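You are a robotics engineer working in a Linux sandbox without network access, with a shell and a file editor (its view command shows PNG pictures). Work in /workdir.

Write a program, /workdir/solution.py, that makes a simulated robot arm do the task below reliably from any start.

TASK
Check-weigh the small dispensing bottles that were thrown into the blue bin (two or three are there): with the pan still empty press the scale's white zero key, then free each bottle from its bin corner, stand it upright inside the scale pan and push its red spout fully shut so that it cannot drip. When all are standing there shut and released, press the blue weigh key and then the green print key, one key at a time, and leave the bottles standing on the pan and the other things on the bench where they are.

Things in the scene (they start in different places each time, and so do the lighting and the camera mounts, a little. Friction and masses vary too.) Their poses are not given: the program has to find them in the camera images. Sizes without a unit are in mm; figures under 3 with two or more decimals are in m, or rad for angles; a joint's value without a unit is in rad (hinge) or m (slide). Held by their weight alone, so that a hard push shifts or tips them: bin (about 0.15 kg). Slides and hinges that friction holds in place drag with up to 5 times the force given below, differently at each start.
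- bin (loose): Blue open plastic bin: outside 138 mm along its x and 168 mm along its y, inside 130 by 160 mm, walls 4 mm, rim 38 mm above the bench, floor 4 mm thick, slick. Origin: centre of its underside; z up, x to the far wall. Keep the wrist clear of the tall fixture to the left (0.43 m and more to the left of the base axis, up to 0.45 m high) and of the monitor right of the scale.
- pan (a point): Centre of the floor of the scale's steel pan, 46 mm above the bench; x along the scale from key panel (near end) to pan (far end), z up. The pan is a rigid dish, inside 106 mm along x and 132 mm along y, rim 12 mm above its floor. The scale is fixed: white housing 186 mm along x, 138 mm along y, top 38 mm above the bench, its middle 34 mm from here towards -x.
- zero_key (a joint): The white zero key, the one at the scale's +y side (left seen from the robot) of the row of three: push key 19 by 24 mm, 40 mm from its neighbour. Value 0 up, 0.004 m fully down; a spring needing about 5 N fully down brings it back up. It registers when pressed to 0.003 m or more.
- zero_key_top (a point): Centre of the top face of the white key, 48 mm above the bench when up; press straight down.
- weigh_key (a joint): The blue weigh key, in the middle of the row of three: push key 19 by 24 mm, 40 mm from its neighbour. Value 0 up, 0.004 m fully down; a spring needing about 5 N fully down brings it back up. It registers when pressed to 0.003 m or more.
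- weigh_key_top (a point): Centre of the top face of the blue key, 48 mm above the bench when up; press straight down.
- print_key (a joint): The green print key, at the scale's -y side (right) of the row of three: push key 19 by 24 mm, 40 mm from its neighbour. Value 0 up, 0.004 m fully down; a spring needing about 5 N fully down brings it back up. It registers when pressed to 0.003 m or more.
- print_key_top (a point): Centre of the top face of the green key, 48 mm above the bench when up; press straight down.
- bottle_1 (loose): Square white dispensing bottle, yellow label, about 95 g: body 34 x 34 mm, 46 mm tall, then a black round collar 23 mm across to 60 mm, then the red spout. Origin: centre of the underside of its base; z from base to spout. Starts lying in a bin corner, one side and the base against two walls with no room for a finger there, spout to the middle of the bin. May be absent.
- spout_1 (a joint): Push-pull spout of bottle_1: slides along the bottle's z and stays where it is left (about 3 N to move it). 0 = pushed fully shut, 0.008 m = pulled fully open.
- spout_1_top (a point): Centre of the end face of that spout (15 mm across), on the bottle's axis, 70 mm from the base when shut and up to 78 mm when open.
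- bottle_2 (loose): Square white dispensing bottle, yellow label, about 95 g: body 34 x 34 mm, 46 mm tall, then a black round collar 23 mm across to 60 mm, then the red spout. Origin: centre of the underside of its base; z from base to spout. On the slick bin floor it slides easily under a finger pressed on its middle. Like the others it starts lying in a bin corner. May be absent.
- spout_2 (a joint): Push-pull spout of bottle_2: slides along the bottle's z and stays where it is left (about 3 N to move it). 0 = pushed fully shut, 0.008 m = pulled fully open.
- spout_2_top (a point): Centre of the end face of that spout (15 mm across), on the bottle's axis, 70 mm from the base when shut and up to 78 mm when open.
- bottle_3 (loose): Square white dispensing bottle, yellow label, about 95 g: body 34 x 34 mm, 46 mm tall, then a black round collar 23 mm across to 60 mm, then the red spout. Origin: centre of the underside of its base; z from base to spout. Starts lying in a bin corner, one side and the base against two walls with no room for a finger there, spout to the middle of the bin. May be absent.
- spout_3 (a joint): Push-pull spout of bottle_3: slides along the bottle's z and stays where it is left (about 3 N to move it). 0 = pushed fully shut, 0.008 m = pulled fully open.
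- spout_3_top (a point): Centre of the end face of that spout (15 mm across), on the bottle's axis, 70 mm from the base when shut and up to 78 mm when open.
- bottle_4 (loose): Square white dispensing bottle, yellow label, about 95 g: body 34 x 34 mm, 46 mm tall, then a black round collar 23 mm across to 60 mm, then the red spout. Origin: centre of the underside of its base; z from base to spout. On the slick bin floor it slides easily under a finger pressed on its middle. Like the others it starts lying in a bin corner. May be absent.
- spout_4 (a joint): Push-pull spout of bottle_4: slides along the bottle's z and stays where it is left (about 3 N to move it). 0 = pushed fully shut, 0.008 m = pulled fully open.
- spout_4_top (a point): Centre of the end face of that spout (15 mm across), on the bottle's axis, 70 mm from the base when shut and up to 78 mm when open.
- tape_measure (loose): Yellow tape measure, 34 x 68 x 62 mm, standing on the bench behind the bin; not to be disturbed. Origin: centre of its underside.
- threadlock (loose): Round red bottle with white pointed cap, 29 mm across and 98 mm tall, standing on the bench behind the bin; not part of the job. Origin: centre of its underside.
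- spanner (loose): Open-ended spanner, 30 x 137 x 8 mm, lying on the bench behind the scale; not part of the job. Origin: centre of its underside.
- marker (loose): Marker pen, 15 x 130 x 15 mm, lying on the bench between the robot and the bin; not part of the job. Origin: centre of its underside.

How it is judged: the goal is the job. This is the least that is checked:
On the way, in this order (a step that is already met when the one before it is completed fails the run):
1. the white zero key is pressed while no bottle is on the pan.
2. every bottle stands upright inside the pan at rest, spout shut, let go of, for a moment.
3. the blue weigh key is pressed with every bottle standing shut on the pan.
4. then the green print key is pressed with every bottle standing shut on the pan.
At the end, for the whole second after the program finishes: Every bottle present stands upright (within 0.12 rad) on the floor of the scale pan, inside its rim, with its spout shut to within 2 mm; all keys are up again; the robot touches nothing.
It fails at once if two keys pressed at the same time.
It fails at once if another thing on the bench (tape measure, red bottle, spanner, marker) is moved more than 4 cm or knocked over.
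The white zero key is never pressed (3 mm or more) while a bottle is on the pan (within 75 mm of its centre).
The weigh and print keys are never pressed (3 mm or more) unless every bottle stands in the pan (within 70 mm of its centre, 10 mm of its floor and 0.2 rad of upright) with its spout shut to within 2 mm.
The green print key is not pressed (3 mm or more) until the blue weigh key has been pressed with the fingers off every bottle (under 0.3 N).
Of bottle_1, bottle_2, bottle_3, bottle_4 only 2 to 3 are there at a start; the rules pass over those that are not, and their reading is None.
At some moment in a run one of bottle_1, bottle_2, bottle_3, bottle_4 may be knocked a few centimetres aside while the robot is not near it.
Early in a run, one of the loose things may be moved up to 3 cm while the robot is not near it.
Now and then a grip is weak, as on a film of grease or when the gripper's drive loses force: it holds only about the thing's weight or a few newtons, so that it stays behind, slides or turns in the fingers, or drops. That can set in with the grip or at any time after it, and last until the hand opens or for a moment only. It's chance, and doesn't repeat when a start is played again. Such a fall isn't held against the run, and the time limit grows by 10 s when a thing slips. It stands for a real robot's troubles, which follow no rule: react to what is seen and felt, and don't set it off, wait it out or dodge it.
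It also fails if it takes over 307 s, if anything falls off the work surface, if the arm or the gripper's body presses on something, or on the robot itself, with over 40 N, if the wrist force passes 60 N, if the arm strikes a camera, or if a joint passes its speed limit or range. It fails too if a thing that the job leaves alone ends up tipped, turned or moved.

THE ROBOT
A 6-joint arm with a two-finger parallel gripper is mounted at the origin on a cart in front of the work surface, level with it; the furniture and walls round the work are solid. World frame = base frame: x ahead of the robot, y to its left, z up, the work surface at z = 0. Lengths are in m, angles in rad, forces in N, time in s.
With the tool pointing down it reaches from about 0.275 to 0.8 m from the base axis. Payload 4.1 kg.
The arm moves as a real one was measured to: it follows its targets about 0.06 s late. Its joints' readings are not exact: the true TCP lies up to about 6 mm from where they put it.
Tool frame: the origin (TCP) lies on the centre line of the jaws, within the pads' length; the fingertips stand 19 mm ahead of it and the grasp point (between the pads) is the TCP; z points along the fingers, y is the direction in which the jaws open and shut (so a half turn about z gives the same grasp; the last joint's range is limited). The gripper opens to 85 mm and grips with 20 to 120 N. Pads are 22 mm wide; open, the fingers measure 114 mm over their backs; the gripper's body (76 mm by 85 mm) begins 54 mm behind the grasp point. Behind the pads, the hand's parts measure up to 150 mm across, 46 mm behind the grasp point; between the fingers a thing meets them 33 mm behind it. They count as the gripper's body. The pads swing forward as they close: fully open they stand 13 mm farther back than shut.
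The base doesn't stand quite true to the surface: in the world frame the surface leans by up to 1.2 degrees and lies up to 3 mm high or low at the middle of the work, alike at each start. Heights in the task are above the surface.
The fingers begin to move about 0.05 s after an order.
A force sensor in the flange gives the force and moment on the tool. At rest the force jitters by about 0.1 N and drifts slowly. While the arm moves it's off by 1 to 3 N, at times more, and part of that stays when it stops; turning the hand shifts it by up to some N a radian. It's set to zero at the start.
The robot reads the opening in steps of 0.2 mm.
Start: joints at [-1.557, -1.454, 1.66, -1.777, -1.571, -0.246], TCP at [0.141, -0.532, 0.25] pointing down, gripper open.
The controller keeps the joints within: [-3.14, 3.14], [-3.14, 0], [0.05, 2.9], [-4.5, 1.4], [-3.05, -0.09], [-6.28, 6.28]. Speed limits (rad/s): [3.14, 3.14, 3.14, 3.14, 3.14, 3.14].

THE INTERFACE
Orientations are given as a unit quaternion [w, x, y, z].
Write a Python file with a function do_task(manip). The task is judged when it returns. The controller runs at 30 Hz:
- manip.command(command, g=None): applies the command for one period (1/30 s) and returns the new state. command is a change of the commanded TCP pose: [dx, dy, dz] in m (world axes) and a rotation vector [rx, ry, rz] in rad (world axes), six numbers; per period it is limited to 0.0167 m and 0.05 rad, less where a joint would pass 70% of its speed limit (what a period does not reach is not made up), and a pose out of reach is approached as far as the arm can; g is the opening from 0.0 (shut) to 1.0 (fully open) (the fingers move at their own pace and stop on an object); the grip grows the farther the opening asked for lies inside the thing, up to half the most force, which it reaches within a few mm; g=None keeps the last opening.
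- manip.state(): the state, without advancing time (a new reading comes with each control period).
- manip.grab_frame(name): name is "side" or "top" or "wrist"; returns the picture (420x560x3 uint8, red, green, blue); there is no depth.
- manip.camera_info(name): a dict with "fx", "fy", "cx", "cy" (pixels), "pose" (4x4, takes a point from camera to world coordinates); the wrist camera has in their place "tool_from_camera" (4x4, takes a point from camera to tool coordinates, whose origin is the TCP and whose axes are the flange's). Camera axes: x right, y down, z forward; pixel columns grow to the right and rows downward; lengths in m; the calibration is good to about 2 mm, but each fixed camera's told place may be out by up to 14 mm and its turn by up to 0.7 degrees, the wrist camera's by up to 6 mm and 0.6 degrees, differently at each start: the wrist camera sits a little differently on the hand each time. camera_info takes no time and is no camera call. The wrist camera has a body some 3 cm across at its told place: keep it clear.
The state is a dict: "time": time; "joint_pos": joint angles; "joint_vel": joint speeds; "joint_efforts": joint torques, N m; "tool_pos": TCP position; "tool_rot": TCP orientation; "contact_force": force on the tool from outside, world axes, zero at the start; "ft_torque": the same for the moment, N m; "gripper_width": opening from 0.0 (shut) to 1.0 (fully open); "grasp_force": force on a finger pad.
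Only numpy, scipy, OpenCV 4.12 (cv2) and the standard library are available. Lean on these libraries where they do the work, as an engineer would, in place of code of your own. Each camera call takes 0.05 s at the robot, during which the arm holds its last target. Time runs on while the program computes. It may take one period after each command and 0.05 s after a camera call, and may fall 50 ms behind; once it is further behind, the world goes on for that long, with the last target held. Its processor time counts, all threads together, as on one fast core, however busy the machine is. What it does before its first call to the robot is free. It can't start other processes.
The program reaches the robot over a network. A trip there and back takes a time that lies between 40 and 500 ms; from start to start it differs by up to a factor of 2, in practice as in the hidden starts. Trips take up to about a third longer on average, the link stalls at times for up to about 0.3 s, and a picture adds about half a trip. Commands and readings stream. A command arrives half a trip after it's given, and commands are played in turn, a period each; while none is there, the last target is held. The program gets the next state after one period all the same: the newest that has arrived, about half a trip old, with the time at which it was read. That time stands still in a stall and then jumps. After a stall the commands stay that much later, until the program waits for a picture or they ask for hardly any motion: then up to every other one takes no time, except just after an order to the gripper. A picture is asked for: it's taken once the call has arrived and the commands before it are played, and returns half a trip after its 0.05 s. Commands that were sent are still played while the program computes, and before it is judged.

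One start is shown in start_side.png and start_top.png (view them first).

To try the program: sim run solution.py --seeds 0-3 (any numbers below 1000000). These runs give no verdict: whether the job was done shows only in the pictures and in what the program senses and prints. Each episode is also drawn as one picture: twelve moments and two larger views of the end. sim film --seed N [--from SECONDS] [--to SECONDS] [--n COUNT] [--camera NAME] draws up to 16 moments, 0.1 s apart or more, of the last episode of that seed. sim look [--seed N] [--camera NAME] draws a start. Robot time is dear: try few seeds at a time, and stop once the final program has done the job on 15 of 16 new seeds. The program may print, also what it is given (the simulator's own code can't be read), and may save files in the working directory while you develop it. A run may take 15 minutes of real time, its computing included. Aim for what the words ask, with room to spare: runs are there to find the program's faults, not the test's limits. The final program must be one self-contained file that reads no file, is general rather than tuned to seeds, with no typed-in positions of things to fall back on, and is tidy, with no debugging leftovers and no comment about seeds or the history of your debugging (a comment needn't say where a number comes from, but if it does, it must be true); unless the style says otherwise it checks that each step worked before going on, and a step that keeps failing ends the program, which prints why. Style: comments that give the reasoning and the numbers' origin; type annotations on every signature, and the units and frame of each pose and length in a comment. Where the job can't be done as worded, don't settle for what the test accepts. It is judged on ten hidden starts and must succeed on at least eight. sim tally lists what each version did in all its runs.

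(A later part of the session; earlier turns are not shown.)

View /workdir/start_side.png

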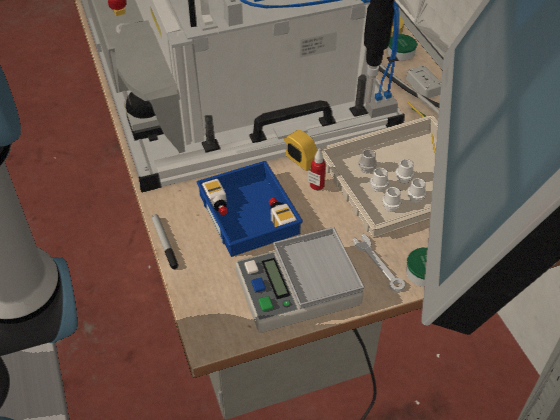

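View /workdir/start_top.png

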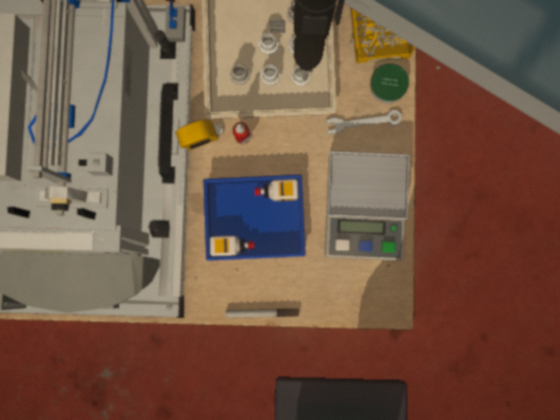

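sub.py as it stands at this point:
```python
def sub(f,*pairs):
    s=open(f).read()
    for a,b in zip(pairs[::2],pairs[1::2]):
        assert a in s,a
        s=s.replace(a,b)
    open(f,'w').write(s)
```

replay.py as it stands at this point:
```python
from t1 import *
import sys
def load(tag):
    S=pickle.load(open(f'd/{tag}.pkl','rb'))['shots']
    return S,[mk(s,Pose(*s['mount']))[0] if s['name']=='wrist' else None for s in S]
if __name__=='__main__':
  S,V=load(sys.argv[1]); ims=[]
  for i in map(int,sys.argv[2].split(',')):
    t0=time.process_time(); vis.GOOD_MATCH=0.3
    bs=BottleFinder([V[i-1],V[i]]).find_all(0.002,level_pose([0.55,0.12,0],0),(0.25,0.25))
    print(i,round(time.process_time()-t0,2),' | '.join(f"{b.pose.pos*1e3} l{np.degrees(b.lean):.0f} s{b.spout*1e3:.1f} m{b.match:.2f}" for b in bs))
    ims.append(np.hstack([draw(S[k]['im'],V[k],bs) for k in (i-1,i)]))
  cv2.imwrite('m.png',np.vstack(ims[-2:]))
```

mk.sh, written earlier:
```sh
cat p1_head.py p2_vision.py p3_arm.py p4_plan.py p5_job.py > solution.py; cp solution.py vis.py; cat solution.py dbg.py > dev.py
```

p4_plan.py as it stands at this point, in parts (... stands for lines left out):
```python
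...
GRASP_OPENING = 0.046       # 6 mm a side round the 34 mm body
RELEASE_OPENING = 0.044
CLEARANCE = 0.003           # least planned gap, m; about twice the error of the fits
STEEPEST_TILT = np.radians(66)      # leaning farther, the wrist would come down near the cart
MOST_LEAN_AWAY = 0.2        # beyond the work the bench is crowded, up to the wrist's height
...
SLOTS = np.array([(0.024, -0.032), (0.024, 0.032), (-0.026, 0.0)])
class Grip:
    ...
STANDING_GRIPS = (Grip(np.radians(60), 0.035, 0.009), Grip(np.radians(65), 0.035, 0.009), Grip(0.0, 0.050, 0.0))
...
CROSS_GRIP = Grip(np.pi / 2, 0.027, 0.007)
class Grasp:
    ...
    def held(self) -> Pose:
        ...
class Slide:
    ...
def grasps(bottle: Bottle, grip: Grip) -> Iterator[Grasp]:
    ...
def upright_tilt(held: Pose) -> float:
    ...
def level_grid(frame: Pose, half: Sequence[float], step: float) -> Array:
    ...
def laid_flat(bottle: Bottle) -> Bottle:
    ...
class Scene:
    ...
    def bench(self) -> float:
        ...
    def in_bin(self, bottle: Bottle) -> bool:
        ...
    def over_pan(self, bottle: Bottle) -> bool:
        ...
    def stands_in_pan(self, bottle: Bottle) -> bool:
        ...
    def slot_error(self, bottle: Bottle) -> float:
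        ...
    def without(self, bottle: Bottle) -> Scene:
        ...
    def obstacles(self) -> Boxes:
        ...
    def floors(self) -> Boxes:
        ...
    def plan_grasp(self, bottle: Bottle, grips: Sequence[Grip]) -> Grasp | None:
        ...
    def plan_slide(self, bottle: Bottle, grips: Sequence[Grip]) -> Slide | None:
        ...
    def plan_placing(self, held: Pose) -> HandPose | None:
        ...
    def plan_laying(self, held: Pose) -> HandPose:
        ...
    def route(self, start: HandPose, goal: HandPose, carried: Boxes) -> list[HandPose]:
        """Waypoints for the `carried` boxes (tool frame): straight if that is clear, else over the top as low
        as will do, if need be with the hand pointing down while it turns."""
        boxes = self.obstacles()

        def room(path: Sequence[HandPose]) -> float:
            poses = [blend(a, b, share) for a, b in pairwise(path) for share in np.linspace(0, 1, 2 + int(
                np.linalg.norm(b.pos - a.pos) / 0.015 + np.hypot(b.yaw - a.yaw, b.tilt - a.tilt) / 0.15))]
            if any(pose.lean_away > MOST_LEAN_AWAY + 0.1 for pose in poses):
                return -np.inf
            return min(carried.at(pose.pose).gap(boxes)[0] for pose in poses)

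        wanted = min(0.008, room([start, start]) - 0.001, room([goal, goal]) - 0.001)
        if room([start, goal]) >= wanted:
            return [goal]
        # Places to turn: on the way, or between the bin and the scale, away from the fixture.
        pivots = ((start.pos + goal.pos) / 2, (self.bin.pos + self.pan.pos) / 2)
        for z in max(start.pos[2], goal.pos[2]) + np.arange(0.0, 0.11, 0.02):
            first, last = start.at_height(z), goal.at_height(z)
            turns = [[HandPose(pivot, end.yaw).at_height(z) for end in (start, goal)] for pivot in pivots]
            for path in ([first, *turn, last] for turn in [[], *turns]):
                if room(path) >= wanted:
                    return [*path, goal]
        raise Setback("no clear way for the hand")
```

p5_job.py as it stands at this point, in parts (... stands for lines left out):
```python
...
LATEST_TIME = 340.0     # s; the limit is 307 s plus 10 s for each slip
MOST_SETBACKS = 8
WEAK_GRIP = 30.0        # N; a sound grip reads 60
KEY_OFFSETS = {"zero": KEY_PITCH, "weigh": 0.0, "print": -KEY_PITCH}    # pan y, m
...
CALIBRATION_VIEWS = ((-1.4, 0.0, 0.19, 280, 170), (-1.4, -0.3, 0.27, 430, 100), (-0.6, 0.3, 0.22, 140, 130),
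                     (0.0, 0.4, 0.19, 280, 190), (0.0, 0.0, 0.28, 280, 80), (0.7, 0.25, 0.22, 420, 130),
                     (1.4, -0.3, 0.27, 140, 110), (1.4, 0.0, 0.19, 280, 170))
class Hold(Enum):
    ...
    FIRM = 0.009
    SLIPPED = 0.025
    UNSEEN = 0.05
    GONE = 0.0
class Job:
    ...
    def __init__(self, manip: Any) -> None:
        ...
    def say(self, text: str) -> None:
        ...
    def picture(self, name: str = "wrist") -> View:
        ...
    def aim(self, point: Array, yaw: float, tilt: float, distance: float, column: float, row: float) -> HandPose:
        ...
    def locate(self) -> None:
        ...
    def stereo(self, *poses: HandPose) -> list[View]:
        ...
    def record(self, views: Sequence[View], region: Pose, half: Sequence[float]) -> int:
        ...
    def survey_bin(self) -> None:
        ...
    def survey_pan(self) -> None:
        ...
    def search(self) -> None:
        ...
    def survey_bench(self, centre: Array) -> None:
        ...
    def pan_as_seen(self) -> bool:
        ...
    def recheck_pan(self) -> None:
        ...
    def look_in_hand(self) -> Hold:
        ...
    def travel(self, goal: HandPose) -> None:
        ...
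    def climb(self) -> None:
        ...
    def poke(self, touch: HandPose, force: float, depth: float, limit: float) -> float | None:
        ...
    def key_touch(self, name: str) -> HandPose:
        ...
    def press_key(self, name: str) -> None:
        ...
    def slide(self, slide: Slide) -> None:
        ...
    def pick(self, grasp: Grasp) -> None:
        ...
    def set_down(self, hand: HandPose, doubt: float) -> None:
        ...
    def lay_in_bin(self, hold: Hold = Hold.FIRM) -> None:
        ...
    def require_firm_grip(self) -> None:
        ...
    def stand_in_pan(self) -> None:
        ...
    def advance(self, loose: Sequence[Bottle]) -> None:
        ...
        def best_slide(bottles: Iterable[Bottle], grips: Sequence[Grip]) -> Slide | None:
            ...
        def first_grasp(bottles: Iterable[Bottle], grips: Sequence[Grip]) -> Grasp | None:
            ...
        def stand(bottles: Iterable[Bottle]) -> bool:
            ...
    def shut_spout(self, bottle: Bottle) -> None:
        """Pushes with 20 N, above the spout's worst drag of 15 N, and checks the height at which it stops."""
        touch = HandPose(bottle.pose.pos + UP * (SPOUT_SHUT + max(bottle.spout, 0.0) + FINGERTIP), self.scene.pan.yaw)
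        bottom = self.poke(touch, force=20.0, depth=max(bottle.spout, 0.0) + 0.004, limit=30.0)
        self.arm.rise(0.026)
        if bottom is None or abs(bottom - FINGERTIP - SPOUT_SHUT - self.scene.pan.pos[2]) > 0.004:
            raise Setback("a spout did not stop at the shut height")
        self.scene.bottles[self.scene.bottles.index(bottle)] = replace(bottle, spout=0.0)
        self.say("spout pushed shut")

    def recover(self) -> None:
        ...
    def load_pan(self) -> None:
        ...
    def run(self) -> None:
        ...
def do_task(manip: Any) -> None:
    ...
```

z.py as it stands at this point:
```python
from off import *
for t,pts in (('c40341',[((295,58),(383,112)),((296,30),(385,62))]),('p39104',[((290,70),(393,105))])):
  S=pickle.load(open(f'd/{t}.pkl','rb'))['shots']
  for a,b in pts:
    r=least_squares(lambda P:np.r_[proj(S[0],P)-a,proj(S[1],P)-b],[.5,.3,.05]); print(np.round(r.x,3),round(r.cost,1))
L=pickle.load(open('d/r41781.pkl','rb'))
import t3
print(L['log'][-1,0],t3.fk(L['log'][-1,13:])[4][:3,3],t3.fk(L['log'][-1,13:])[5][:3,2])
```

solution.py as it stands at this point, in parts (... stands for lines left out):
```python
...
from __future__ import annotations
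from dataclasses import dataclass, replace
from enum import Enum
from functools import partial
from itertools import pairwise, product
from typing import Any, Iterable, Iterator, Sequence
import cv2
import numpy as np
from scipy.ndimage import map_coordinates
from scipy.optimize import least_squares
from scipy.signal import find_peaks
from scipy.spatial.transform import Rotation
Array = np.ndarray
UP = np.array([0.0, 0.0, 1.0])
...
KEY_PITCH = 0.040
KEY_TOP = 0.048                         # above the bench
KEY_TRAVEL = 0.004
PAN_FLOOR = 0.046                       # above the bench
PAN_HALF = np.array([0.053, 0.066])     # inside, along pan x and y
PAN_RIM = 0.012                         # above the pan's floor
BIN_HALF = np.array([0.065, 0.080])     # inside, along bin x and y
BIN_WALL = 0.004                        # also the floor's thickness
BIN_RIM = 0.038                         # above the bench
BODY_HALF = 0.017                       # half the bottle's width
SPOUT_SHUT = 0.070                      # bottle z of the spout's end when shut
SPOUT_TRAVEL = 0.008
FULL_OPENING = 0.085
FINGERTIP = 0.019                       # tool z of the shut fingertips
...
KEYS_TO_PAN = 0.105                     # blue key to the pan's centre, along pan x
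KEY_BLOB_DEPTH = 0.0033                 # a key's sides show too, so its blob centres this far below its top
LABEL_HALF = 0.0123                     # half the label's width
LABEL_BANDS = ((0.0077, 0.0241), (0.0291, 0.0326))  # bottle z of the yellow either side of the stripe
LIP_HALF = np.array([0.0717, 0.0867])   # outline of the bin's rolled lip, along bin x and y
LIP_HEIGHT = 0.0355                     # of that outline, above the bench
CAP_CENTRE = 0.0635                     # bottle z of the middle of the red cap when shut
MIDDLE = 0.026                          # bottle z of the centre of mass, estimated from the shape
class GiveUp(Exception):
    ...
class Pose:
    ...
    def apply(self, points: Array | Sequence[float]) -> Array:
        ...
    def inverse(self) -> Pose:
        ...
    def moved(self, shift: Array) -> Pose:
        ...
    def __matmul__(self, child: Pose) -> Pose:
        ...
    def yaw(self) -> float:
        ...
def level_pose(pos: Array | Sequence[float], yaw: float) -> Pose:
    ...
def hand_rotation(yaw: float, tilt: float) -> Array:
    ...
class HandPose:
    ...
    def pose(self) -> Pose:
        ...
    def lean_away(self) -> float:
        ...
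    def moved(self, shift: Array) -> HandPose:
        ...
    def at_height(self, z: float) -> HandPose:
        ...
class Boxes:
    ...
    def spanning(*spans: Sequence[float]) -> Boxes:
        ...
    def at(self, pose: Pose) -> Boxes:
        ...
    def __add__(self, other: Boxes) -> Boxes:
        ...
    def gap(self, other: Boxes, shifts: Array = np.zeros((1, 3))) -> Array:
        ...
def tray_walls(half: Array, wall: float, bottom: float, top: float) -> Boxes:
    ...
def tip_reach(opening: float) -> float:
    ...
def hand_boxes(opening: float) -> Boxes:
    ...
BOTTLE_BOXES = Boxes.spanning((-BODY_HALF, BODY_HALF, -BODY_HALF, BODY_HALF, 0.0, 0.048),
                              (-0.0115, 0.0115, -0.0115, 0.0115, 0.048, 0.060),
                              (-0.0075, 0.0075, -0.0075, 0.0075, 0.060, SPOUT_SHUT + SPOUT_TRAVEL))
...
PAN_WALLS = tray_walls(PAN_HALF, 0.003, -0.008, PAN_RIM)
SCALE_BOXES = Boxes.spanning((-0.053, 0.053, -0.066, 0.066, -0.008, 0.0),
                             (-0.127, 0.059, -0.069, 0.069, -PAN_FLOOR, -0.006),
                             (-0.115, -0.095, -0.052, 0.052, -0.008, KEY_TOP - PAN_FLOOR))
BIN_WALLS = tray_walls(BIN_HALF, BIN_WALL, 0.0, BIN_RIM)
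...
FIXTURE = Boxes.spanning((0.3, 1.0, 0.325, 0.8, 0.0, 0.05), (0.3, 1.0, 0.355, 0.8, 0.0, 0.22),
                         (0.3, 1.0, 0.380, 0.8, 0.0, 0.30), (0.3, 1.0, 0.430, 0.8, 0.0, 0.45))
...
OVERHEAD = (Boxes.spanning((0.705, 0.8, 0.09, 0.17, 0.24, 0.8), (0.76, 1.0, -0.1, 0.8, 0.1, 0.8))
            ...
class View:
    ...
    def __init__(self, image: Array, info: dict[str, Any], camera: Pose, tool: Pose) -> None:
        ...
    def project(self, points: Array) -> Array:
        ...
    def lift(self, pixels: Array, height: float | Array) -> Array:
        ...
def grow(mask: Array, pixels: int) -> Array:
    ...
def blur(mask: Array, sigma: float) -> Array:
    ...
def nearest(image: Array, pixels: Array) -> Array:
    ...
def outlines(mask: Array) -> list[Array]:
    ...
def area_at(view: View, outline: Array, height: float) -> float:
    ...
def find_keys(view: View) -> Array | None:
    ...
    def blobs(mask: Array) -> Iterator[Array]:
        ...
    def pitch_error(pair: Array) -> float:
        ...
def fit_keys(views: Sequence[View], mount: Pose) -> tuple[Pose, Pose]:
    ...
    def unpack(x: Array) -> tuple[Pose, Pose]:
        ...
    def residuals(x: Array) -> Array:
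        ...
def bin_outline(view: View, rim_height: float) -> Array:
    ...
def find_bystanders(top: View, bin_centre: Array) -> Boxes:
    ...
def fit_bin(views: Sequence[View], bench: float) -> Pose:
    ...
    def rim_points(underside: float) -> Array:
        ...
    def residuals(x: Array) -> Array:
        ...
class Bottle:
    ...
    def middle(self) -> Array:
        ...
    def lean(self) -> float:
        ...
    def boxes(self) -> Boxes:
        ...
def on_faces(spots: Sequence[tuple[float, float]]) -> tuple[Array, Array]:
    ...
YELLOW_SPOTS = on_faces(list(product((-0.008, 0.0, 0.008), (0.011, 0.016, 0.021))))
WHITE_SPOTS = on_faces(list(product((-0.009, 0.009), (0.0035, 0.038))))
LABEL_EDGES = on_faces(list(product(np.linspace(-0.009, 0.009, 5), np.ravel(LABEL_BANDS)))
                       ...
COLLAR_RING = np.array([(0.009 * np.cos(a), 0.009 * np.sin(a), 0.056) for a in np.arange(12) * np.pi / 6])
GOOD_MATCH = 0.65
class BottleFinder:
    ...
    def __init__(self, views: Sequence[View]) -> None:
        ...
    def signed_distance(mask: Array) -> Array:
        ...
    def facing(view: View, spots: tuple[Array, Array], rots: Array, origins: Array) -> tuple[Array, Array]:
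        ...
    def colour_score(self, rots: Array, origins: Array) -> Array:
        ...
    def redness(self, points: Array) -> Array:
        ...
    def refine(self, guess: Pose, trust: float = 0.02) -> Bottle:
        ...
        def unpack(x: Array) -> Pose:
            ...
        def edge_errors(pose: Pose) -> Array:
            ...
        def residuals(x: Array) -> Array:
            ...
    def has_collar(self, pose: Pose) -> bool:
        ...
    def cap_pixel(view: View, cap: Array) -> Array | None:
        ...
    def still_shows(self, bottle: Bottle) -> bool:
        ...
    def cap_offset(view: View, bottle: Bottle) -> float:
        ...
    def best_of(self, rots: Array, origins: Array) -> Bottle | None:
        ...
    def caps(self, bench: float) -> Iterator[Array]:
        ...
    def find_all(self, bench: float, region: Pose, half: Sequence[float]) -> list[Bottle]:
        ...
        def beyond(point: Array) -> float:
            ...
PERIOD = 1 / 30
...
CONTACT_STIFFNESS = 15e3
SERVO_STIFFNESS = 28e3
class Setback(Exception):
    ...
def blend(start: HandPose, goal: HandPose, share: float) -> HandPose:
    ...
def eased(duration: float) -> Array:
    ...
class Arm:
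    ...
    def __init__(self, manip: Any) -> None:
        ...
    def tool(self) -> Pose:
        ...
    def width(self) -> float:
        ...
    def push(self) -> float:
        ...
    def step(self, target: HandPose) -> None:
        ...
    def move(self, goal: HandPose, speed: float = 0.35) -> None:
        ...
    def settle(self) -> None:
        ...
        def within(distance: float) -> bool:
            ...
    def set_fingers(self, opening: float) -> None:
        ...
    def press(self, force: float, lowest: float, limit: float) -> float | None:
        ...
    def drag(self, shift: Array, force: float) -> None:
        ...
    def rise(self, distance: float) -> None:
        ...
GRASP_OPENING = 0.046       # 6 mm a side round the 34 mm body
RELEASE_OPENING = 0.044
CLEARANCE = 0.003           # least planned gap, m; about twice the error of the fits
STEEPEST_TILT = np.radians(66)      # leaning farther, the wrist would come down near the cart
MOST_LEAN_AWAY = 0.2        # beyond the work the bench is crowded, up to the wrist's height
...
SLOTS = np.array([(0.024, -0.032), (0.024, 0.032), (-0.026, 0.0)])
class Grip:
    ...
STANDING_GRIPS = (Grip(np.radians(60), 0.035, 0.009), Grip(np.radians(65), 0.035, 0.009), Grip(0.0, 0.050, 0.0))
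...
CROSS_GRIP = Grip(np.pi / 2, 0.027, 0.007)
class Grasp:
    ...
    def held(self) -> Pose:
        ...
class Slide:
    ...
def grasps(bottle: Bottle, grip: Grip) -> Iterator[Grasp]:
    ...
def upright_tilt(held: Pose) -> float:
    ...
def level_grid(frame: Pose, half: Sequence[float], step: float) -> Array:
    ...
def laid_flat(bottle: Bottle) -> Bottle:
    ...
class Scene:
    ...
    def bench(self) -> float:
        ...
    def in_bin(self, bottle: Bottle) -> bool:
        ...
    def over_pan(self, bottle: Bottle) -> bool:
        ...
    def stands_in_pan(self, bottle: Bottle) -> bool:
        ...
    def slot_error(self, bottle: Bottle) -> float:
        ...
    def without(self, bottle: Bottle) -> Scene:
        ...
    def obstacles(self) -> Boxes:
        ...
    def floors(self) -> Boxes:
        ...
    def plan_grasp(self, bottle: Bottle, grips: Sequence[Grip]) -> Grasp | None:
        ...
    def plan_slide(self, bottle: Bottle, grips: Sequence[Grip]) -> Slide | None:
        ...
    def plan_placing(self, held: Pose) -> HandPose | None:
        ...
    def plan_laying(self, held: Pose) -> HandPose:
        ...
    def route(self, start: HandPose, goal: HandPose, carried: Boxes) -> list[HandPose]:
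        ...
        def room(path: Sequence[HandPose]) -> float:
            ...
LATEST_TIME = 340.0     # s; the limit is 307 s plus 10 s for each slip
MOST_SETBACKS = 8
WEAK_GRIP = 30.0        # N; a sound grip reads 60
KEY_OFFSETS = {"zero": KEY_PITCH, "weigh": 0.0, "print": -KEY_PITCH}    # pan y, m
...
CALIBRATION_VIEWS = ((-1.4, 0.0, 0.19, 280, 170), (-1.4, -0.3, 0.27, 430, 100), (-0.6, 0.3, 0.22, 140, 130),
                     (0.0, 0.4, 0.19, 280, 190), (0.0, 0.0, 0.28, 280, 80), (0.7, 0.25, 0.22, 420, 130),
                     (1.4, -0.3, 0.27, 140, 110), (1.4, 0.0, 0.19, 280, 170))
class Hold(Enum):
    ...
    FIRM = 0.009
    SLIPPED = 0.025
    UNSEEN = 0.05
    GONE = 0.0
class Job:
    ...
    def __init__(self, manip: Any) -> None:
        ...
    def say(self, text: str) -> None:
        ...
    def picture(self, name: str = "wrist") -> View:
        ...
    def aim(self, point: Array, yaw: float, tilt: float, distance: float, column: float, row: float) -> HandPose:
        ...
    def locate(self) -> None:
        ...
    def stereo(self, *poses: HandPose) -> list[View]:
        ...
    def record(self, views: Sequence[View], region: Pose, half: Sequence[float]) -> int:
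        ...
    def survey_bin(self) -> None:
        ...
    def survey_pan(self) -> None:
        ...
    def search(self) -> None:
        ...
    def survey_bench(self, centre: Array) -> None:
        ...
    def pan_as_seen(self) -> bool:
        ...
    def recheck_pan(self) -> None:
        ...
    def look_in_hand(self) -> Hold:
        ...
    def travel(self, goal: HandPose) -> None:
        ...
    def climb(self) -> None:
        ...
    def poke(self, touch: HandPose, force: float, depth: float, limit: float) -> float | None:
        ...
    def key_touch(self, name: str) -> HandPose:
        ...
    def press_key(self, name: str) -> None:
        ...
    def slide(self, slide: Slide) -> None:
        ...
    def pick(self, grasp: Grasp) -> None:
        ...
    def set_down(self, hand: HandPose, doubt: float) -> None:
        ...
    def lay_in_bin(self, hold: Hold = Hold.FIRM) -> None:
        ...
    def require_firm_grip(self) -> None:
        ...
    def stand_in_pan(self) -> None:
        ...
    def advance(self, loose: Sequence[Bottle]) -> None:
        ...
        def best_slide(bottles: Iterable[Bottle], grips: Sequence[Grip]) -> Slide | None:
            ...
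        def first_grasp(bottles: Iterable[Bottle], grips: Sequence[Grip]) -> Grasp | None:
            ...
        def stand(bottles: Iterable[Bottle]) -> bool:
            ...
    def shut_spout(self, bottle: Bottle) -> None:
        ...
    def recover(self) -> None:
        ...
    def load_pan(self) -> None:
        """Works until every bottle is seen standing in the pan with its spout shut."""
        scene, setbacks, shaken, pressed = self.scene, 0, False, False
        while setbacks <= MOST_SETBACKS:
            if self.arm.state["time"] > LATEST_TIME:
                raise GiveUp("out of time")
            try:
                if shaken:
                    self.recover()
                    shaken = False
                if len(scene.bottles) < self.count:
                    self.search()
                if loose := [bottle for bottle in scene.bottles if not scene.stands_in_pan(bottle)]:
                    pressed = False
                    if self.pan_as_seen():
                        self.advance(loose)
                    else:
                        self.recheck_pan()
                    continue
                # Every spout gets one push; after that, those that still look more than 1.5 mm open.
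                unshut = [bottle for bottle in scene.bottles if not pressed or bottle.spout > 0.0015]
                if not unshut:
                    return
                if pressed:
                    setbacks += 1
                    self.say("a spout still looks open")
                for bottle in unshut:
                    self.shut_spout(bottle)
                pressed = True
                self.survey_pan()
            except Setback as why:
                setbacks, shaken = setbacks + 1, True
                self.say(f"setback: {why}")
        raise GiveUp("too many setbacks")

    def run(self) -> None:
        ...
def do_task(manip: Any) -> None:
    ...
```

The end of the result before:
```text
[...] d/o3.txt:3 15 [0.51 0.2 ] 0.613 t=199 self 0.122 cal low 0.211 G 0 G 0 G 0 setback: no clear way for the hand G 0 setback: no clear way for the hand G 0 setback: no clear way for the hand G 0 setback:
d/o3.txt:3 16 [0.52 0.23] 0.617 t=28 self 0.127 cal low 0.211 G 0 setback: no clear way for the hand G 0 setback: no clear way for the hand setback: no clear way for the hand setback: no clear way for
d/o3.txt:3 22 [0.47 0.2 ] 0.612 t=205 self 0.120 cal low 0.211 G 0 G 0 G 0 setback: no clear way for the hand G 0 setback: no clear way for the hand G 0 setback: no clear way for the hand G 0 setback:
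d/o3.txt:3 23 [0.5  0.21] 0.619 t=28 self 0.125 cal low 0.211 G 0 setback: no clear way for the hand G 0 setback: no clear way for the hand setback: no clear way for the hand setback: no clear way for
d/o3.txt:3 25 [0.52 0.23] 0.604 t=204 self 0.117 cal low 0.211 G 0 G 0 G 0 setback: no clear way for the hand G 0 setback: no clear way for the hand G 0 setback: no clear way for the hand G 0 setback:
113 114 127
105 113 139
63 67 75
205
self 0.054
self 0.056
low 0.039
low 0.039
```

```bash
cd /workdir; python3 - <<'E'
from sub import sub
sub('p4_plan.py',"""        # Places to turn: on the way, or between the bin and the scale, away from the fixture.
        pivots = ((start.pos + goal.pos) / 2, (self.bin.pos + self.pan.pos) / 2)
""","""        # Places to turn: on the way, between bin and scale (clear of the fixture), or over the keys (clear of
        # what hangs over the back of the bench).
        pivots = ((start.pos + goal.pos) / 2, (self.bin.pos + self.pan.pos) / 2, self.pan.apply([-KEYS_TO_PAN, 0, 0]))
""")
sub('p5_job.py',"""        touch = HandPose(bottle.pose.pos + UP * (SPOUT_SHUT + max(bottle.spout, 0.0) + FINGERTIP), self.scene.pan.yaw)
        bottom = self.poke(touch, force=20.0, depth=max(bottle.spout, 0.0) + 0.004, limit=30.0)
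""","""        stroke = max(bottle.spout, 0.0)
        # The camera points to the left, away from the monitor.
        touch = HandPose(bottle.pose.pos + UP * (SPOUT_SHUT + stroke + FINGERTIP), self.scene.pan.yaw + np.pi / 2)
        bottom = self.poke(touch, force=20.0, depth=stroke + 0.004, limit=30.0)
""")
E
sh mk.sh;  for m in 0 1 2 3; do python3 t3.py $m 30 > d/o$m.txt 2>&1 & done; wait; cat d/o[0123].txt | grep -v done | cut -c1-220 | uniq | head -20; cat d/o?.txt | grep -c done; for m in 0 1 2 3; do grep -o 't=[0-9]*' d/o$m.txt | cut -c3- | sort -n | sed -n '1p;15p;$p' | xargs; done;  cat d/o?.txt | grep -o 'self [0-9.-]*' | sort | head -2
(cat dev.py hook.py; echo "MODES={41781:('rim',2),39104:('rim',3)}") > inj.py; sim run inj.py --seeds 3,5 | grep -v 'side check True' | grep -v ' drag' | grep -v 'F=8.0 z=None' | grep -v 'refine.*m=0.9'
```

```text
[-1.55 -2.17  1.48 -4.42 -2.09 -1.9 ] [ 0.43 -0.88  2.68 -1.67 -0.93  2.03]
[-1.55 -2.14  1.48 -4.39 -2.09 -2.83] [ 0.41 -0.88  2.67 -1.67 -0.89  3.11]
[-1.55 -2.16  1.42 -4.38 -2.67 -1.94] [ 0.52 -0.88  2.66 -1.47 -0.79  2.35]
[-1.55 -2.16  1.47 -4.41 -2.6  -3.3 ] [ 0.49 -0.88  2.66 -1.61 -0.95  2.2 ]
120
116 117 129
108 116 142
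66 70 77
39 118 131
self 0.054
self 0.056
seed 3: ran (98.19 s, 0.6 s of it while the program computed)
  peaks (forces smoothed over 0.04 s; joint_speed as a share of its limit): {'wrist_N': 20.93, 'joint_speed': 0.5}
  printed:
    r41781
    mode ('rim', 2)
       press t=16.5 F=10.0 z=65.5 above lowest 3.4
      17.1 s  zero key pressed
       [11] t=19.3 at [506.6, 203.9, 1.4] -4.6: [46.8, -78.3, 23.1] lean 90.6 hd 90.2 s 7.4 m 0.99 | [-47.5, -78.0, 21.8] lean 90.6 hd 89.7 s 6.1 m 0.99
      19.3 s  2 bottles in the bin
      19.3 s  sliding a bottle by 30 mm
       press t=22.7 F=4.0 z=59.9 above lowest 3.6
       [13] t=28.0 at [506.6, 203.9, 1.5] -4.6: [-47.5, -77.9, 22.0] lean 90.4 hd 89.7 s 6.0 m 0.99 | [17.3, -73.2, 22.7] lean 90.3 hd 90.2 s 7.3 m 0.99
      28.0 s  gripping a bottle with the hand tilted -30 degrees
       press t=41.9 F=4.0 z=86.1 above lowest 5.1
      42.8 s  bottle set down in the pan
       [19] t=45.8 at [589.6, 14.8, 49.1] 4.2: [23.4, -31.7, 1.3] lean 0.6 hd 151.6 s 6.0 m 0.98
       [21] t=48.1 at [506.1, 204.4, 1.4] -5.1: [-48.1, -43.5, 21.9] lean 89.9 hd 89.7 s 6.1 m 0.99
      48.2 s  sliding a bottle by 35 mm
       press t=51.6 F=4.0 z=58.1 above lowest 2.8
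       [24] t=57.1 at [506.1, 204.4, 1.5] -5.1: [-12.4, -48.4, 21.8] lean 90.1 hd 90.3 s 6.2 m 0.99
      57.3 s  gripping a bottle with the hand tilted -25 degrees
       [30] refine d=[25.0, 5.9, 35.0] rot=[-19.8, 36.6, 40.4] m=0.00 w=50.9 gf=0
       hold Hold.UNSEEN 65
      69.5 s  setback: the bottle cannot be stood as it is held
       hold Hold.GONE None
       [33] t=74.5 at [506.1, 204.4, 1.5] -5.1: 
       [35] t=77.4 at [589.6, 14.8, 49.1] 4.2: [2.5, 43.1, 0.0] lean 0.7 hd 128.1 s 5.3 m 0.98 | [23.5, -31.7, 1.4] lean 0.8 hd 145.8 s 6.2 m 0.98
       press t=81.0 F=20.0 z=138.9 above lowest 4.8
      81.4 s  spout pushed shut
       press t=84.7 F=20.0 z=139.9 above lowest 4.4
      85.1 s  spout pushed shut
       [37] t=88.8 at [589.6, 14.8, 49.1] 4.2: [2.7, 43.1, -0.2] lean 0.7 hd 132.1 s 0.0 m 0.98 | [23.5, -31.7, 1.2] lean 0.6 hd 152.8 s 0.4 m 0.98
       press t=92.5 F=10.0 z=65.8 above lowest 3.8
      93.1 s  weigh key pressed
       press t=95.6 F=10.0 z=66.2 above lowest 4.1
      96.2 s  print key pressed
      96.8 s  done
seed 5: ran (190.77 s, 1.55 s of it while the program computed)
  peaks (forces smoothed over 0.04 s; joint_speed as a share of its limit): {'wrist_N': 25.01, 'joint_speed': 0.48}
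  printed:
    r39104
    mode ('rim', 3)
       press t=17.2 F=10.0 z=64.8 above lowest 3.7
      17.8 s  zero key pressed
       [11] t=20.1 at [541.5, 235.8, 1.6] -3.3: [47.0, 78.3, 20.7] lean 88.0 hd -90.8 s 5.9 m 0.99 | [-47.1, 78.2, 19.8] lean 88.8 hd -90.7 s 7.8 m 0.99 | [-47.8, -78.2, 21.4] lean 90.0 hd 89.2 s 5.7 m 0.99
      20.1 s  3 bottles in the bin
      20.1 s  sliding a bottle by 35 mm
       press t=23.8 F=4.0 z=58.7 above lowest 3.7
       [13] t=29.5 at [541.4, 235.7, 1.7] -3.3: [47.1, 78.6, 21.2] lean 88.8 hd -90.8 s 6.1 m 0.99 | [-47.4, 78.0, 19.7] lean 88.4 hd -90.3 s 7.5 m 0.99 | [-12.2, -77.9, 22.3] lean 90.0 hd 89.5 s 5.6 m 0.99
      29.5 s  gripping a bottle with the hand tilted -25 degrees
       press t=44.3 F=4.0 z=85.6 above lowest 5.5
      45.2 s  bottle set down in the pan
       [19] t=48.5 at [541.6, 9.6, 48.1] -3.8: [23.3, -31.7, 1.5] lean 0.4 hd 133.7 s 4.4 m 0.98
       [21] t=50.9 at [541.4, 235.7, 1.7] -3.3: [46.7, 78.6, 21.1] lean 88.9 hd -90.4 s 6.1 m 0.99 | [-47.8, 78.1, 19.0] lean 87.9 hd -90.1 s 7.5 m 0.99
      51.1 s  sliding a bottle by 30 mm
       press t=57.6 F=4.0 z=59.5 above lowest 4.2
       [24] t=65.8 at [541.4, 235.7, 1.6] -3.3: [-47.1, 78.0, 20.0] lean 88.3 hd -90.7 s 7.4 m 0.99 | [16.2, 78.5, 20.1] lean 87.7 hd -89.9 s 5.8 m 0.99
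       side check False
      66.0 s  a bottle on the pan seems to have moved
       [27] t=68.8 at [541.6, 9.6, 48.1] -3.8: [34.0, -48.2, 1.8] lean 0.3 hd 168.0 s 4.2 m 0.99
      68.9 s  gripping a bottle with the hand tilted -30 degrees
       press t=84.5 F=4.0 z=85.9 above lowest 5.8
      85.4 s  bottle set down in the pan
       [35] t=88.5 at [541.6, 9.6, 48.1] -3.8: [33.9, -48.2, 1.9] lean 0.3 hd 142.7 s 4.2 m 0.99 | [23.1, 32.3, 1.4] lean 0.4 hd 110.4 s 4.6 m 0.98
       [37] t=91.1 at [541.5, 236.0, 1.6] -3.4: [-47.6, 78.0, 19.1] lean 88.4 hd -90.4 s 7.7 m 0.99
      91.2 s  sliding a bottle by 35 mm
       press t=97.8 F=4.0 z=58.0 above lowest 4.5
       [40] t=106.3 at [541.6, 236.1, 1.6] -3.4: [-12.5, 78.1, 20.1] lean 88.5 hd -90.3 s 7.6 m 0.99
     106.5 s  gripping a bottle with the hand tilted -30 degrees
       [46] refine d=[-37.8, -3.4, 33.9] rot=[-14.5, 32.3, 18.1] m=0.00 w=50.9 gf=0
       hold Hold.UNSEEN 60
     118.4 s  setback: the bottle cannot be stood as it is held
       hold Hold.GONE None
       [49] t=122.9 at [541.5, 236.1, 1.6] -3.4: 
       [51] t=125.9 at [541.6, 9.6, 48.1] -3.8: [-28.0, 18.8, 17.5] lean 88.7 hd -94.2 s 8.0 m 0.99 | [34.0, -48.3, 1.9] lean 0.4 hd 151.3 s 4.2 m 0.99 | [23.1, 32.3, 1.5] lean 0.4 hd 108.3 s 4.7 m 0.98
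     126.1 s  gripping a bottle with the hand tilted -0 degrees
       hold Hold.SLIPPED 90
       press t=138.9 F=4.0 z=42.4 above lowest 7.8
     139.8 s  setback: the bottle slipped in the fingers and was put back
       [56] t=143.7 at [541.6, 236.1, 1.6] -3.4: [-0.3, 23.8, 20.1] lean 88.4 hd -90.7 s 7.8 m 0.99
       [58] t=146.6 at [541.6, 9.6, 48.1] -3.8: [34.1, -48.1, 1.9] lean 0.4 hd 170.4 s 4.2 m 0.99 | [23.1, 32.3, 1.5] lean 0.4 hd 104.9 s 4.7 m 0.98
     146.8 s  gripping a bottle with the hand tilted -30 degrees
       press t=162.2 F=4.0 z=85.0 above lowest 4.9
     163.0 s  bottle set down in the pan
       [66] t=166.0 at [541.6, 9.6, 48.1] -3.8: [34.0, -48.2, 1.8] lean 0.4 hd 154.9 s 4.3 m 0.99 | [-27.0, 0.1, 0.8] lean 0.8 hd 137.0 s 6.9 m 0.97 | [22.8, 32.4, 1.9] lean 0.3 hd 94.4 s 4.5 m 0.87
       press t=170.3 F=20.0 z=139.5 above lowest 4.6
     170.8 s  spout pushed shut
       press t=173.7 F=20.0 z=138.2 above lowest 4.2
     174.1 s  spout pushed shut
       press t=177.1 F=20.0 z=138.8 above lowest 3.7
     177.5 s  spout pushed shut
       [68] t=181.8 at [541.6, 9.6, 48.1] -3.8: [33.9, -48.1, 2.1] lean 0.4 hd -168.7 s 0.5 m 0.99 | [-26.9, 0.2, 0.6] lean 0.7 hd 137.0 s -0.9 m 0.96 | [23.1, 32.4, 1.9] lean 0.4 hd 142.3 s -1.2 m 0.92
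       press t=185.3 F=10.0 z=65.1 above lowest 4.0
     185.9 s  weigh key pressed
       press t=188.2 F=10.0 z=65.2 above lowest 4.1
     188.8 s  print key pressed
     189.4 s  done
seed 3 drawn, picture: /workdir/pics/film_22_3.png
seed 5 drawn, picture: /workdir/pics/film_22_5.png
2 run
```

```bash
cd /workdir; python3 - <<'E'
from sub import sub
sub('p5_job.py',"""                if not unshut:
                    return
""","""                if not unshut:
                    self.say(f"{len(scene.bottles)} bottles stand in the pan; spouts seen open by at most "
                             f"{1000 * max(0.0, *(bottle.spout for bottle in scene.bottles)):.1f} mm")
                    return
""")
E
sh mk.sh; python3 - <<'E'
import ast,re
s=open('solution.py').read(); t=ast.parse(s)
for n in ast.walk(t):
    if isinstance(n,ast.FunctionDef):
        if n.returns is None or any(a.annotation is None and a.arg!='self' for a in n.args.args): print('unannotated',n.name)
names={n.id for n in ast.walk(t) if isinstance(n,ast.Name)}|{n.name for n in ast.walk(t) if isinstance(n,(ast.FunctionDef,ast.ClassDef))}|{a.name for n in ast.walk(t) if isinstance(n,ast.ImportFrom) for a in n.names}
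print([k for k in names if len(re.findall(r'\b'+k+r'\b',s))==1])
E
awk 'length>120' solution.py; wc -l solution.py; sed -n '1,/^# -* job/p' solution.py | sed -n '1,75p;195,260p;540,700p'
```

```text
['do_task', 'isinstance', 'dict', '__add__', '__matmul__', 'annotations', 'next']
1403 solution.py
"""Check-weigh the dispensing bottles.

Outline: find the scale and the bin with the top camera, calibrate the wrist camera on the keys,
press zero, then repeat "look, do one thing" until every bottle stands in the pan: slide a bottle
off its wall under one fingertip, grip it with the hand leaning 30 degrees towards the spout, swing
the hand through a quarter turn and set the bottle down. Then shut the spouts, weigh and print.

Units are m, rad, N and s. "World" is the robot's base frame as the joint readings give it; the wrist
camera is calibrated in that same frame, so most of the readings' error cancels. Other frames:
  tool:   origin at the TCP, z along the fingers, y across the jaws, x towards the wrist camera
  bottle: origin at the centre of the base, z towards the spout, x and y normal to the side faces
  pan:    origin at the centre of the pan's floor, x from the keys to the pan, z up
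  bin:    origin at the centre of its underside, x towards the far wall, z up
"""
from __future__ import annotations

from dataclasses import dataclass, replace
from enum import Enum
from functools import partial
from itertools import pairwise, product
from typing import Any, Iterable, Iterator, Sequence

import cv2
import numpy as np
from scipy.ndimage import map_coordinates
from scipy.optimize import least_squares
from scipy.signal import find_peaks
from scipy.spatial.transform import Rotation

Array = np.ndarray
UP = np.array([0.0, 0.0, 1.0])

# Sizes from the task sheet, m.
KEY_PITCH = 0.040
KEY_TOP = 0.048                         # above the bench
KEY_TRAVEL = 0.004
PAN_FLOOR = 0.046                       # above the bench
PAN_HALF = np.array([0.053, 0.066])     # inside, along pan x and y
PAN_RIM = 0.012                         # above the pan's floor
BIN_HALF = np.array([0.065, 0.080])     # inside, along bin x and y
BIN_WALL = 0.004                        # also the floor's thickness
BIN_RIM = 0.038                         # above the bench
BODY_HALF = 0.017                       # half the bottle's width
SPOUT_SHUT = 0.070                      # bottle z of the spout's end when shut
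SPOUT_TRAVEL = 0.008
FULL_OPENING = 0.085
FINGERTIP = 0.019                       # tool z of the shut fingertips

# Sizes measured in wrist pictures unless noted, m.
KEYS_TO_PAN = 0.105                     # blue key to the pan's centre, along pan x
KEY_BLOB_DEPTH = 0.0033                 # a key's sides show too, so its blob centres this far below its top
LABEL_HALF = 0.0123                     # half the label's width
LABEL_BANDS = ((0.0077, 0.0241), (0.0291, 0.0326))  # bottle z of the yellow either side of the stripe
LIP_HALF = np.array([0.0717, 0.0867])   # outline of the bin's rolled lip, along bin x and y
LIP_HEIGHT = 0.0355                     # of that outline, above the bench
CAP_CENTRE = 0.0635                     # bottle z of the middle of the red cap when shut
MIDDLE = 0.026                          # bottle z of the centre of mass, estimated from the shape


class GiveUp(Exception):
    """A step keeps failing; the message says which."""


# ------------------------------------------------------------------------------------------ geometry

@dataclass(frozen=True)
class Pose:
    """Rigid transform from a child frame to its parent: rot is 3x3, pos is in m in the parent."""
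    rot: Array
    pos: Array

    def apply(self, points: Array | Sequence[float]) -> Array:
        return np.asarray(points) @ self.rot.T + self.pos

    def inverse(self) -> Pose:
# Rim, pan floor, housing and key row; pan frame, m.
PAN_WALLS = tray_walls(PAN_HALF, 0.003, -0.008, PAN_RIM)
SCALE_BOXES = Boxes.spanning((-0.053, 0.053, -0.066, 0.066, -0.008, 0.0),
                             (-0.127, 0.059, -0.069, 0.069, -PAN_FLOOR, -0.006),
                             (-0.115, -0.095, -0.052, 0.052, -0.008, KEY_TOP - PAN_FLOOR))
BIN_WALLS = tray_walls(BIN_HALF, BIN_WALL, 0.0, BIN_RIM)
# Keep-out zone on the left; world, m. The task sheet gives the tall part from y = 0.43. The fixed cameras
# show a frame, a post with a shield, and a cabinet stepping out in front of that.
FIXTURE = Boxes.spanning((0.3, 1.0, 0.325, 0.8, 0.0, 0.05), (0.3, 1.0, 0.355, 0.8, 0.0, 0.22),
                         (0.3, 1.0, 0.380, 0.8, 0.0, 0.30), (0.3, 1.0, 0.430, 0.8, 0.0, 0.45))
# Keep-out zones overhead, from the fixed cameras; world, m: the hanging screwdriver, the back of the bench,
# and the monitor, whose lower edge runs slantwise past the scale's far right corner.
OVERHEAD = (Boxes.spanning((0.705, 0.8, 0.09, 0.17, 0.24, 0.8), (0.76, 1.0, -0.1, 0.8, 0.1, 0.8))
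            + Boxes.spanning((-0.05, 0.6, -0.1, 0.0, 0.3, 0.8)).at(level_pose([0.58, -0.305, 0.0], 1.07)))


# -------------------------------------------------------------------------------------------- vision

class View:
    """One picture, its camera (camera frame to world) and its pixels sorted by colour.
    The colour tests are ratios, so that shadows and the light's strength drop out."""

    def __init__(self, image: Array, info: dict[str, Any], camera: Pose, tool: Pose) -> None:
        self.camera, self.tool = camera, tool
        self.focal = np.array([info["fx"], info["fy"]])
        self.centre = np.array([info["cx"], info["cy"]])
        r, g, b = cv2.split(image.astype(np.float32))
        value = np.maximum(np.maximum(r, g), np.maximum(b, 30.0))
        least = np.minimum(np.minimum(r, g), b)
        # Glare adds a smooth veil. Label and cap each have a channel near zero, so beside a bottle the darkest
        # value around measures it. Less is taken off for red, or the reddish floor would pass for a cap.
        veil = np.minimum(cv2.blur(cv2.erode(cv2.blur(least, (3, 3)), np.ones((51, 51))), (25, 25)), 70.0)
        self.red = cv2.medianBlur((r - np.maximum(g, b)) / np.maximum(value - 0.3 * veil, 30.0), 3) > 0.58
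        self.yellow = (np.minimum(r, g) - b) / np.maximum(value - veil, 30.0) > 0.45
        self.green = (g - np.maximum(r, b)) / value > 0.28
        self.blue = (np.minimum(b - r, 2 * (b - g)) / value > 0.35)
        self.pale = (least / value > 0.62) & (value > 65)
        self.black = (value < 115) & ~(self.red | self.yellow | self.blue)    # loose enough for glare
        # The black fingers fill the lower part of a wrist picture.
        dark = self.black & (value < 80)
        dark[:230] = False
        self.hidden = grow(cv2.morphologyEx(dark.astype(np.uint8), cv2.MORPH_OPEN, np.ones((9, 9))), 4)
        self.hidden[[0, 1, -2, -1]] = self.hidden[:, [0, 1, -2, -1]] = True

    def project(self, points: Array) -> Array:
        """Pixels (..., 2) of world points (..., 3) m."""
        seen = (points - self.camera.pos) @ self.camera.rot
        return seen[..., :2] / np.maximum(seen[..., 2:], 1e-3) * self.focal + self.centre

    def lift(self, pixels: Array, height: float | Array) -> Array:
        """World points (m) where the pixels' rays meet the world height `height` (m)."""
        flat = (pixels - self.centre) / self.focal
        rays = np.concatenate([flat, np.ones_like(flat[..., :1])], axis=-1) @ self.camera.rot.T
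        return self.camera.pos + rays * ((height - self.camera.pos[2]) / rays[..., 2])[..., None]


def grow(mask: Array, pixels: int) -> Array:
    return cv2.dilate(mask.astype(np.uint8), np.ones((2 * pixels + 1,) * 2)) > 0


def blur(mask: Array, sigma: float) -> Array:
    return cv2.GaussianBlur(mask.astype(np.float32), (0, 0), sigma)


def nearest(image: Array, pixels: Array) -> Array:
    """Image values at `pixels` (..., 2); points outside the picture read its border."""

    def find_all(self, bench: float, region: Pose, half: Sequence[float]) -> list[Bottle]:
        """Bottles in any attitude whose middle is within `half` (m, x and y) of the frame `region`."""
        # (heading, angle from upright, roll): standing, lying flat, and propped on something.
        attitudes = [(heading, 0, 0) for heading in range(0, 90, 15)]
        attitudes += [(heading, 90, 0) for heading in range(0, 360, 6)]
        attitudes += product(range(0, 360, 12), (20, 40, 60, 75, 90, 105), (0, 30, 60))
        rots = Rotation.from_euler("ZYZ", attitudes, degrees=True).as_matrix()

        def beyond(point: Array) -> float:
            return (np.abs(region.inverse().apply(point)[:2]) - half).max()

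        fits: list[Bottle] = []
        for cap in self.caps(bench):
            explained = any(np.linalg.norm(fit.pose.apply([0, 0, CAP_CENTRE + fit.spout]) - cap) < 0.006
                            for fit in fits)
            if beyond(cap) < 0.05 and not explained:
                fit = self.best_of(rots, cap - rots[:, :, 2] * (CAP_CENTRE + SPOUT_TRAVEL / 2))
                if fit is not None and fit.middle[2] > bench + 0.008:
                    fits.append(fit)
        bottles: list[Bottle] = []
        for fit in sorted(fits, key=lambda fit: -fit.match):
            if all(fit.boxes.gap(other.boxes)[0] > -0.005 for other in bottles):
                bottles.append(fit)
        return [bottle for bottle in bottles if beyond(bottle.middle) < 0]


# ----------------------------------------------------------------------------------------------- arm

PERIOD = 1 / 30
# Measured by pressing a key against its stop, the stiffest case seen, N/m: force per metre that the target
# lies beyond the first touch, and per metre that it lies beyond the position read back.
CONTACT_STIFFNESS = 15e3
SERVO_STIFFNESS = 28e3


class Setback(Exception):
    """A step did not work; the job looks again and carries on from what it sees."""


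def blend(start: HandPose, goal: HandPose, share: float) -> HandPose:
    """The pose a `share` of the way from start to goal. Yaw is not wrapped, so the last joint never winds up."""
    return HandPose(start.pos + share * (goal.pos - start.pos), start.yaw + share * (goal.yaw - start.yaw),
                    start.tilt + share * (goal.tilt - start.tilt))


def eased(duration: float) -> Array:
    """Shares of a path, one per period, starting and ending at rest; peak speed is 1.5 times the mean."""
    time = np.linspace(0, 1, int(duration / PERIOD) + 3)[1:]
    return time * time * (3 - 2 * time)


class Arm:
    """Streams targets to the controller and keeps track of the last one sent (world frame)."""

    def __init__(self, manip: Any) -> None:
        self.manip = manip
        self.state = manip.state()
        self.sent = self.tool
        self.target = HandPose(self.sent.pos, self.sent.yaw)
        self.opening = FULL_OPENING     # as last ordered, m
        self.tare = 0.0                 # upward force (N) read when touching nothing

    @property
    def tool(self) -> Pose:
        """Tool to world, as read."""
        return Pose(Rotation.from_quat(self.state["tool_rot"], scalar_first=True).as_matrix(),
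                    np.array(self.state["tool_pos"]))

    @property
    def width(self) -> float:
        """Opening as read, m."""
        return self.state["gripper_width"] * FULL_OPENING

    @property
    def push(self) -> float:
        """Upward force on the tool since the last taring, N."""
        return self.state["contact_force"][2] - self.tare

    def step(self, target: HandPose) -> None:
        pose = target.pose
        turn = Rotation.from_matrix(pose.rot @ self.sent.rot.T).as_rotvec()
        self.state = self.manip.command(np.r_[pose.pos - self.sent.pos, turn], self.opening / FULL_OPENING)
        self.target, self.sent = target, pose

    def move(self, goal: HandPose, speed: float = 0.35) -> None:
        """Straight move with a peak `speed` (m/s); also keeps within 1.2 rad/s, 1 m/s^2 and 4 rad/s^2."""
        start, distance = self.target, np.linalg.norm(goal.pos - self.target.pos)
        angle = np.hypot(goal.yaw - start.yaw, goal.tilt - start.tilt)
        # A steep tilt folds the arm near its base, where joint 4 turns about three times as far as the hand.
        folding = abs(max(goal.tilt, 0.4) - max(start.tilt, 0.4))
        duration = max(1.5 * distance / speed, 1.5 * angle / 1.2, np.sqrt(6 * distance), np.sqrt(1.5 * angle),
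                       3.5 * folding)
        for share in eased(duration):
            self.step(blend(start, goal, share))

    def settle(self) -> None:
        """Waits for the arm to reach its target. If it stops well short with nothing in its way, the controller
        has clipped a command: the pose read becomes the record of what was sent and the rest is sent again."""
        goal = self.target

        def within(distance: float) -> bool:
            tool = self.tool        # turns count as their effect 0.15 m from the TCP, where the camera is
            return max(np.linalg.norm(tool.pos - goal.pos), 0.15 * np.abs(tool.rot - self.sent.rot).max()) < distance

        for _ in range(3):
            for _ in range(60):
                if within(0.0002):
                    return
                self.step(goal)
            if np.linalg.norm(self.state["contact_force"]) > 15.0:      # the sensor's own offset reaches about 9 N
                raise Setback("the hand has run into something")
            if within(0.0015):
                return
            self.sent = self.tool
            yaw = goal.yaw + (self.sent.yaw - goal.yaw + np.pi) % (2 * np.pi) - np.pi
            self.target = HandPose(self.sent.pos, yaw, float(np.arcsin(self.sent.rot[2, 0])))
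            self.move(goal, 0.05)
        raise GiveUp("the arm does not reach its target")

    def set_fingers(self, opening: float) -> None:
        """Orders `opening` (m) and waits until the fingers are there or have stopped on something."""
        self.opening = opening
        first = before = self.width
        since = self.state["time"]
        for _ in range(90):
            self.step(self.target)
            if abs(self.width - opening) < 0.0012:
                return
            if abs(self.width - before) > 0.0003:
                before, since = self.width, self.state["time"]
            elif abs(self.width - first) > 0.002 and self.state["time"] - since > 0.25:
                return

    def press(self, force: float, lowest: float, limit: float) -> float | None:
        """Goes straight down until the tool is pushed back with `force` (N) and holds that force. Returns the
        TCP's world height (m) there, or None if it reached the height `lowest` (m) freely.

        Readings come late and the arm is stiff, so a fixed speed would overshoot. Instead the target only
        leads the last position read by as much as would give `limit` (N) against a hard stop right there.
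        That bounds the force whatever the network does. The arm is softer at long reach, so while readings
        keep coming the target also creeps on at 0.7 mm/s, about 10 N/s at most."""
        self.settle()
        readings = []
        for _ in range(5):
            self.step(self.target)
            readings.append(self.state["contact_force"][2])
        self.tare = float(np.mean(readings))
        last = self.state["time"]
        for _ in range(600):
            z, push = self.state["tool_pos"][2], max(self.push, 0.0)
            if push >= force:
                self.step(self.target.at_height(z - force / SERVO_STIFFNESS))
                return z
            if z < lowest + 3e-4:
                return None
            lead = (limit - push) / CONTACT_STIFFNESS + push / SERVO_STIFFNESS
            creep = 0.0007 * PERIOD * (self.state["time"] > last)
            last, before = self.state["time"], self.target.pos[2]
            ahead = max(z - lead, before - 0.015 * PERIOD, lowest - push / SERVO_STIFFNESS)
            self.step(self.target.at_height(min(ahead, before - creep)))
```

```bash
cd /workdir; sed -i 's/self.blue = (np.minimum(b - r, 2 \* (b - g)) \/ value > 0.35)/self.blue = np.minimum(b - r, 2 * (b - g)) \/ value > 0.35/' p2_vision.py; sh mk.sh; for s in $(seq 500 539); do sim look --seed $s --camera top; done | awk '{print $2}' > d/looks.txt; cat > z.py <<'E'
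from replay import *
s=pickle.load(open('d/r41781.pkl','rb'))['shots'][0]; T=s['info']['pose']
for f in open('d/looks.txt').read().split():
    im=cv2.imread(f)[...,::-1].copy(); top=View(im,s['info'],Pose(T[:3,:3],T[:3,3]),None); k=find_keys(top)
    o=bin_outline(top,.038); c=top.lift(o,.038).mean(0)
    ar=[[round(area_at(top,e,.048)*1e4,1) for e in outlines(m) if cv2.pointPolygonTest(e,tuple(p),False)>=0] for m,p in zip((top.blue,top.green),k)] if k is not None else None
    print(ar,round(area_at(top,o,.038),4),len(find_bystanders(top,c).half),end=' | ')
E
python3 z.py
```

```text
[[3.7], [4.0]] 0.0253 2 | [[4.3], [4.3]] 0.025 3 | [[4.0], [4.3]] 0.0246 2 | [[3.6], [3.9]] 0.0244 2 | [[4.2], [3.9]] 0.0245 2 | [[4.2], [4.4]] 0.0258 2 | [[4.3], [4.1]] 0.0253 4 | [[4.8], [4.8]] 0.0253 2 | [[3.9], [3.9]] 0.0254 2 | [[4.0], [3.8]] 0.0257 2 | [[4.2], [4.2]] 0.0249 3 | [[4.0], [3.9]] 0.0249 2 | [[4.1], [4.0]] 0.0248 2 | [[4.2], [4.2]] 0.025 3 | [[4.1], [3.8]] 0.0255 2 | [[4.1], [4.0]] 0.0249 2 | [[4.3], [4.4]] 0.025 2 | [[3.9], [4.1]] 0.0254 2 | [[3.7], [3.9]] 0.0253 2 | [[4.1], [3.5]] 0.0252 2 | [[3.9], [3.8]] 0.0257 2 | [[4.0], [3.9]] 0.0254 2 | [[3.8], [4.1]] 0.0252 2 | [[3.6], [3.7]] 0.0246 1 | [[3.8], [3.9]] 0.0245 3 | [[4.2], [4.4]] 0.0253 2 | [[4.0], [3.9]] 0.0246 1 | [[3.8], [3.7]] 0.0242 2 | [[4.1], [4.0]] 0.0252 2 | [[4.7], [4.6]] 0.0248 3 | [[4.0], [3.8]] 0.0247 2 | [[3.9], [3.9]] 0.025 2 | [[3.8], [4.1]] 0.0244 1 | [[3.8], [4.1]] 0.0249 2 | [[3.8], [4.3]] 0.0253 2 | [[3.8], [3.9]] 0.0251 1 | [[3.8], [3.9]] 0.0249 2 | [[3.7], [3.7]] 0.0252 5 | [[3.8], [4.1]] 0.0248 3 | [[3.8], [3.8]] 0.0248 2 |
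```

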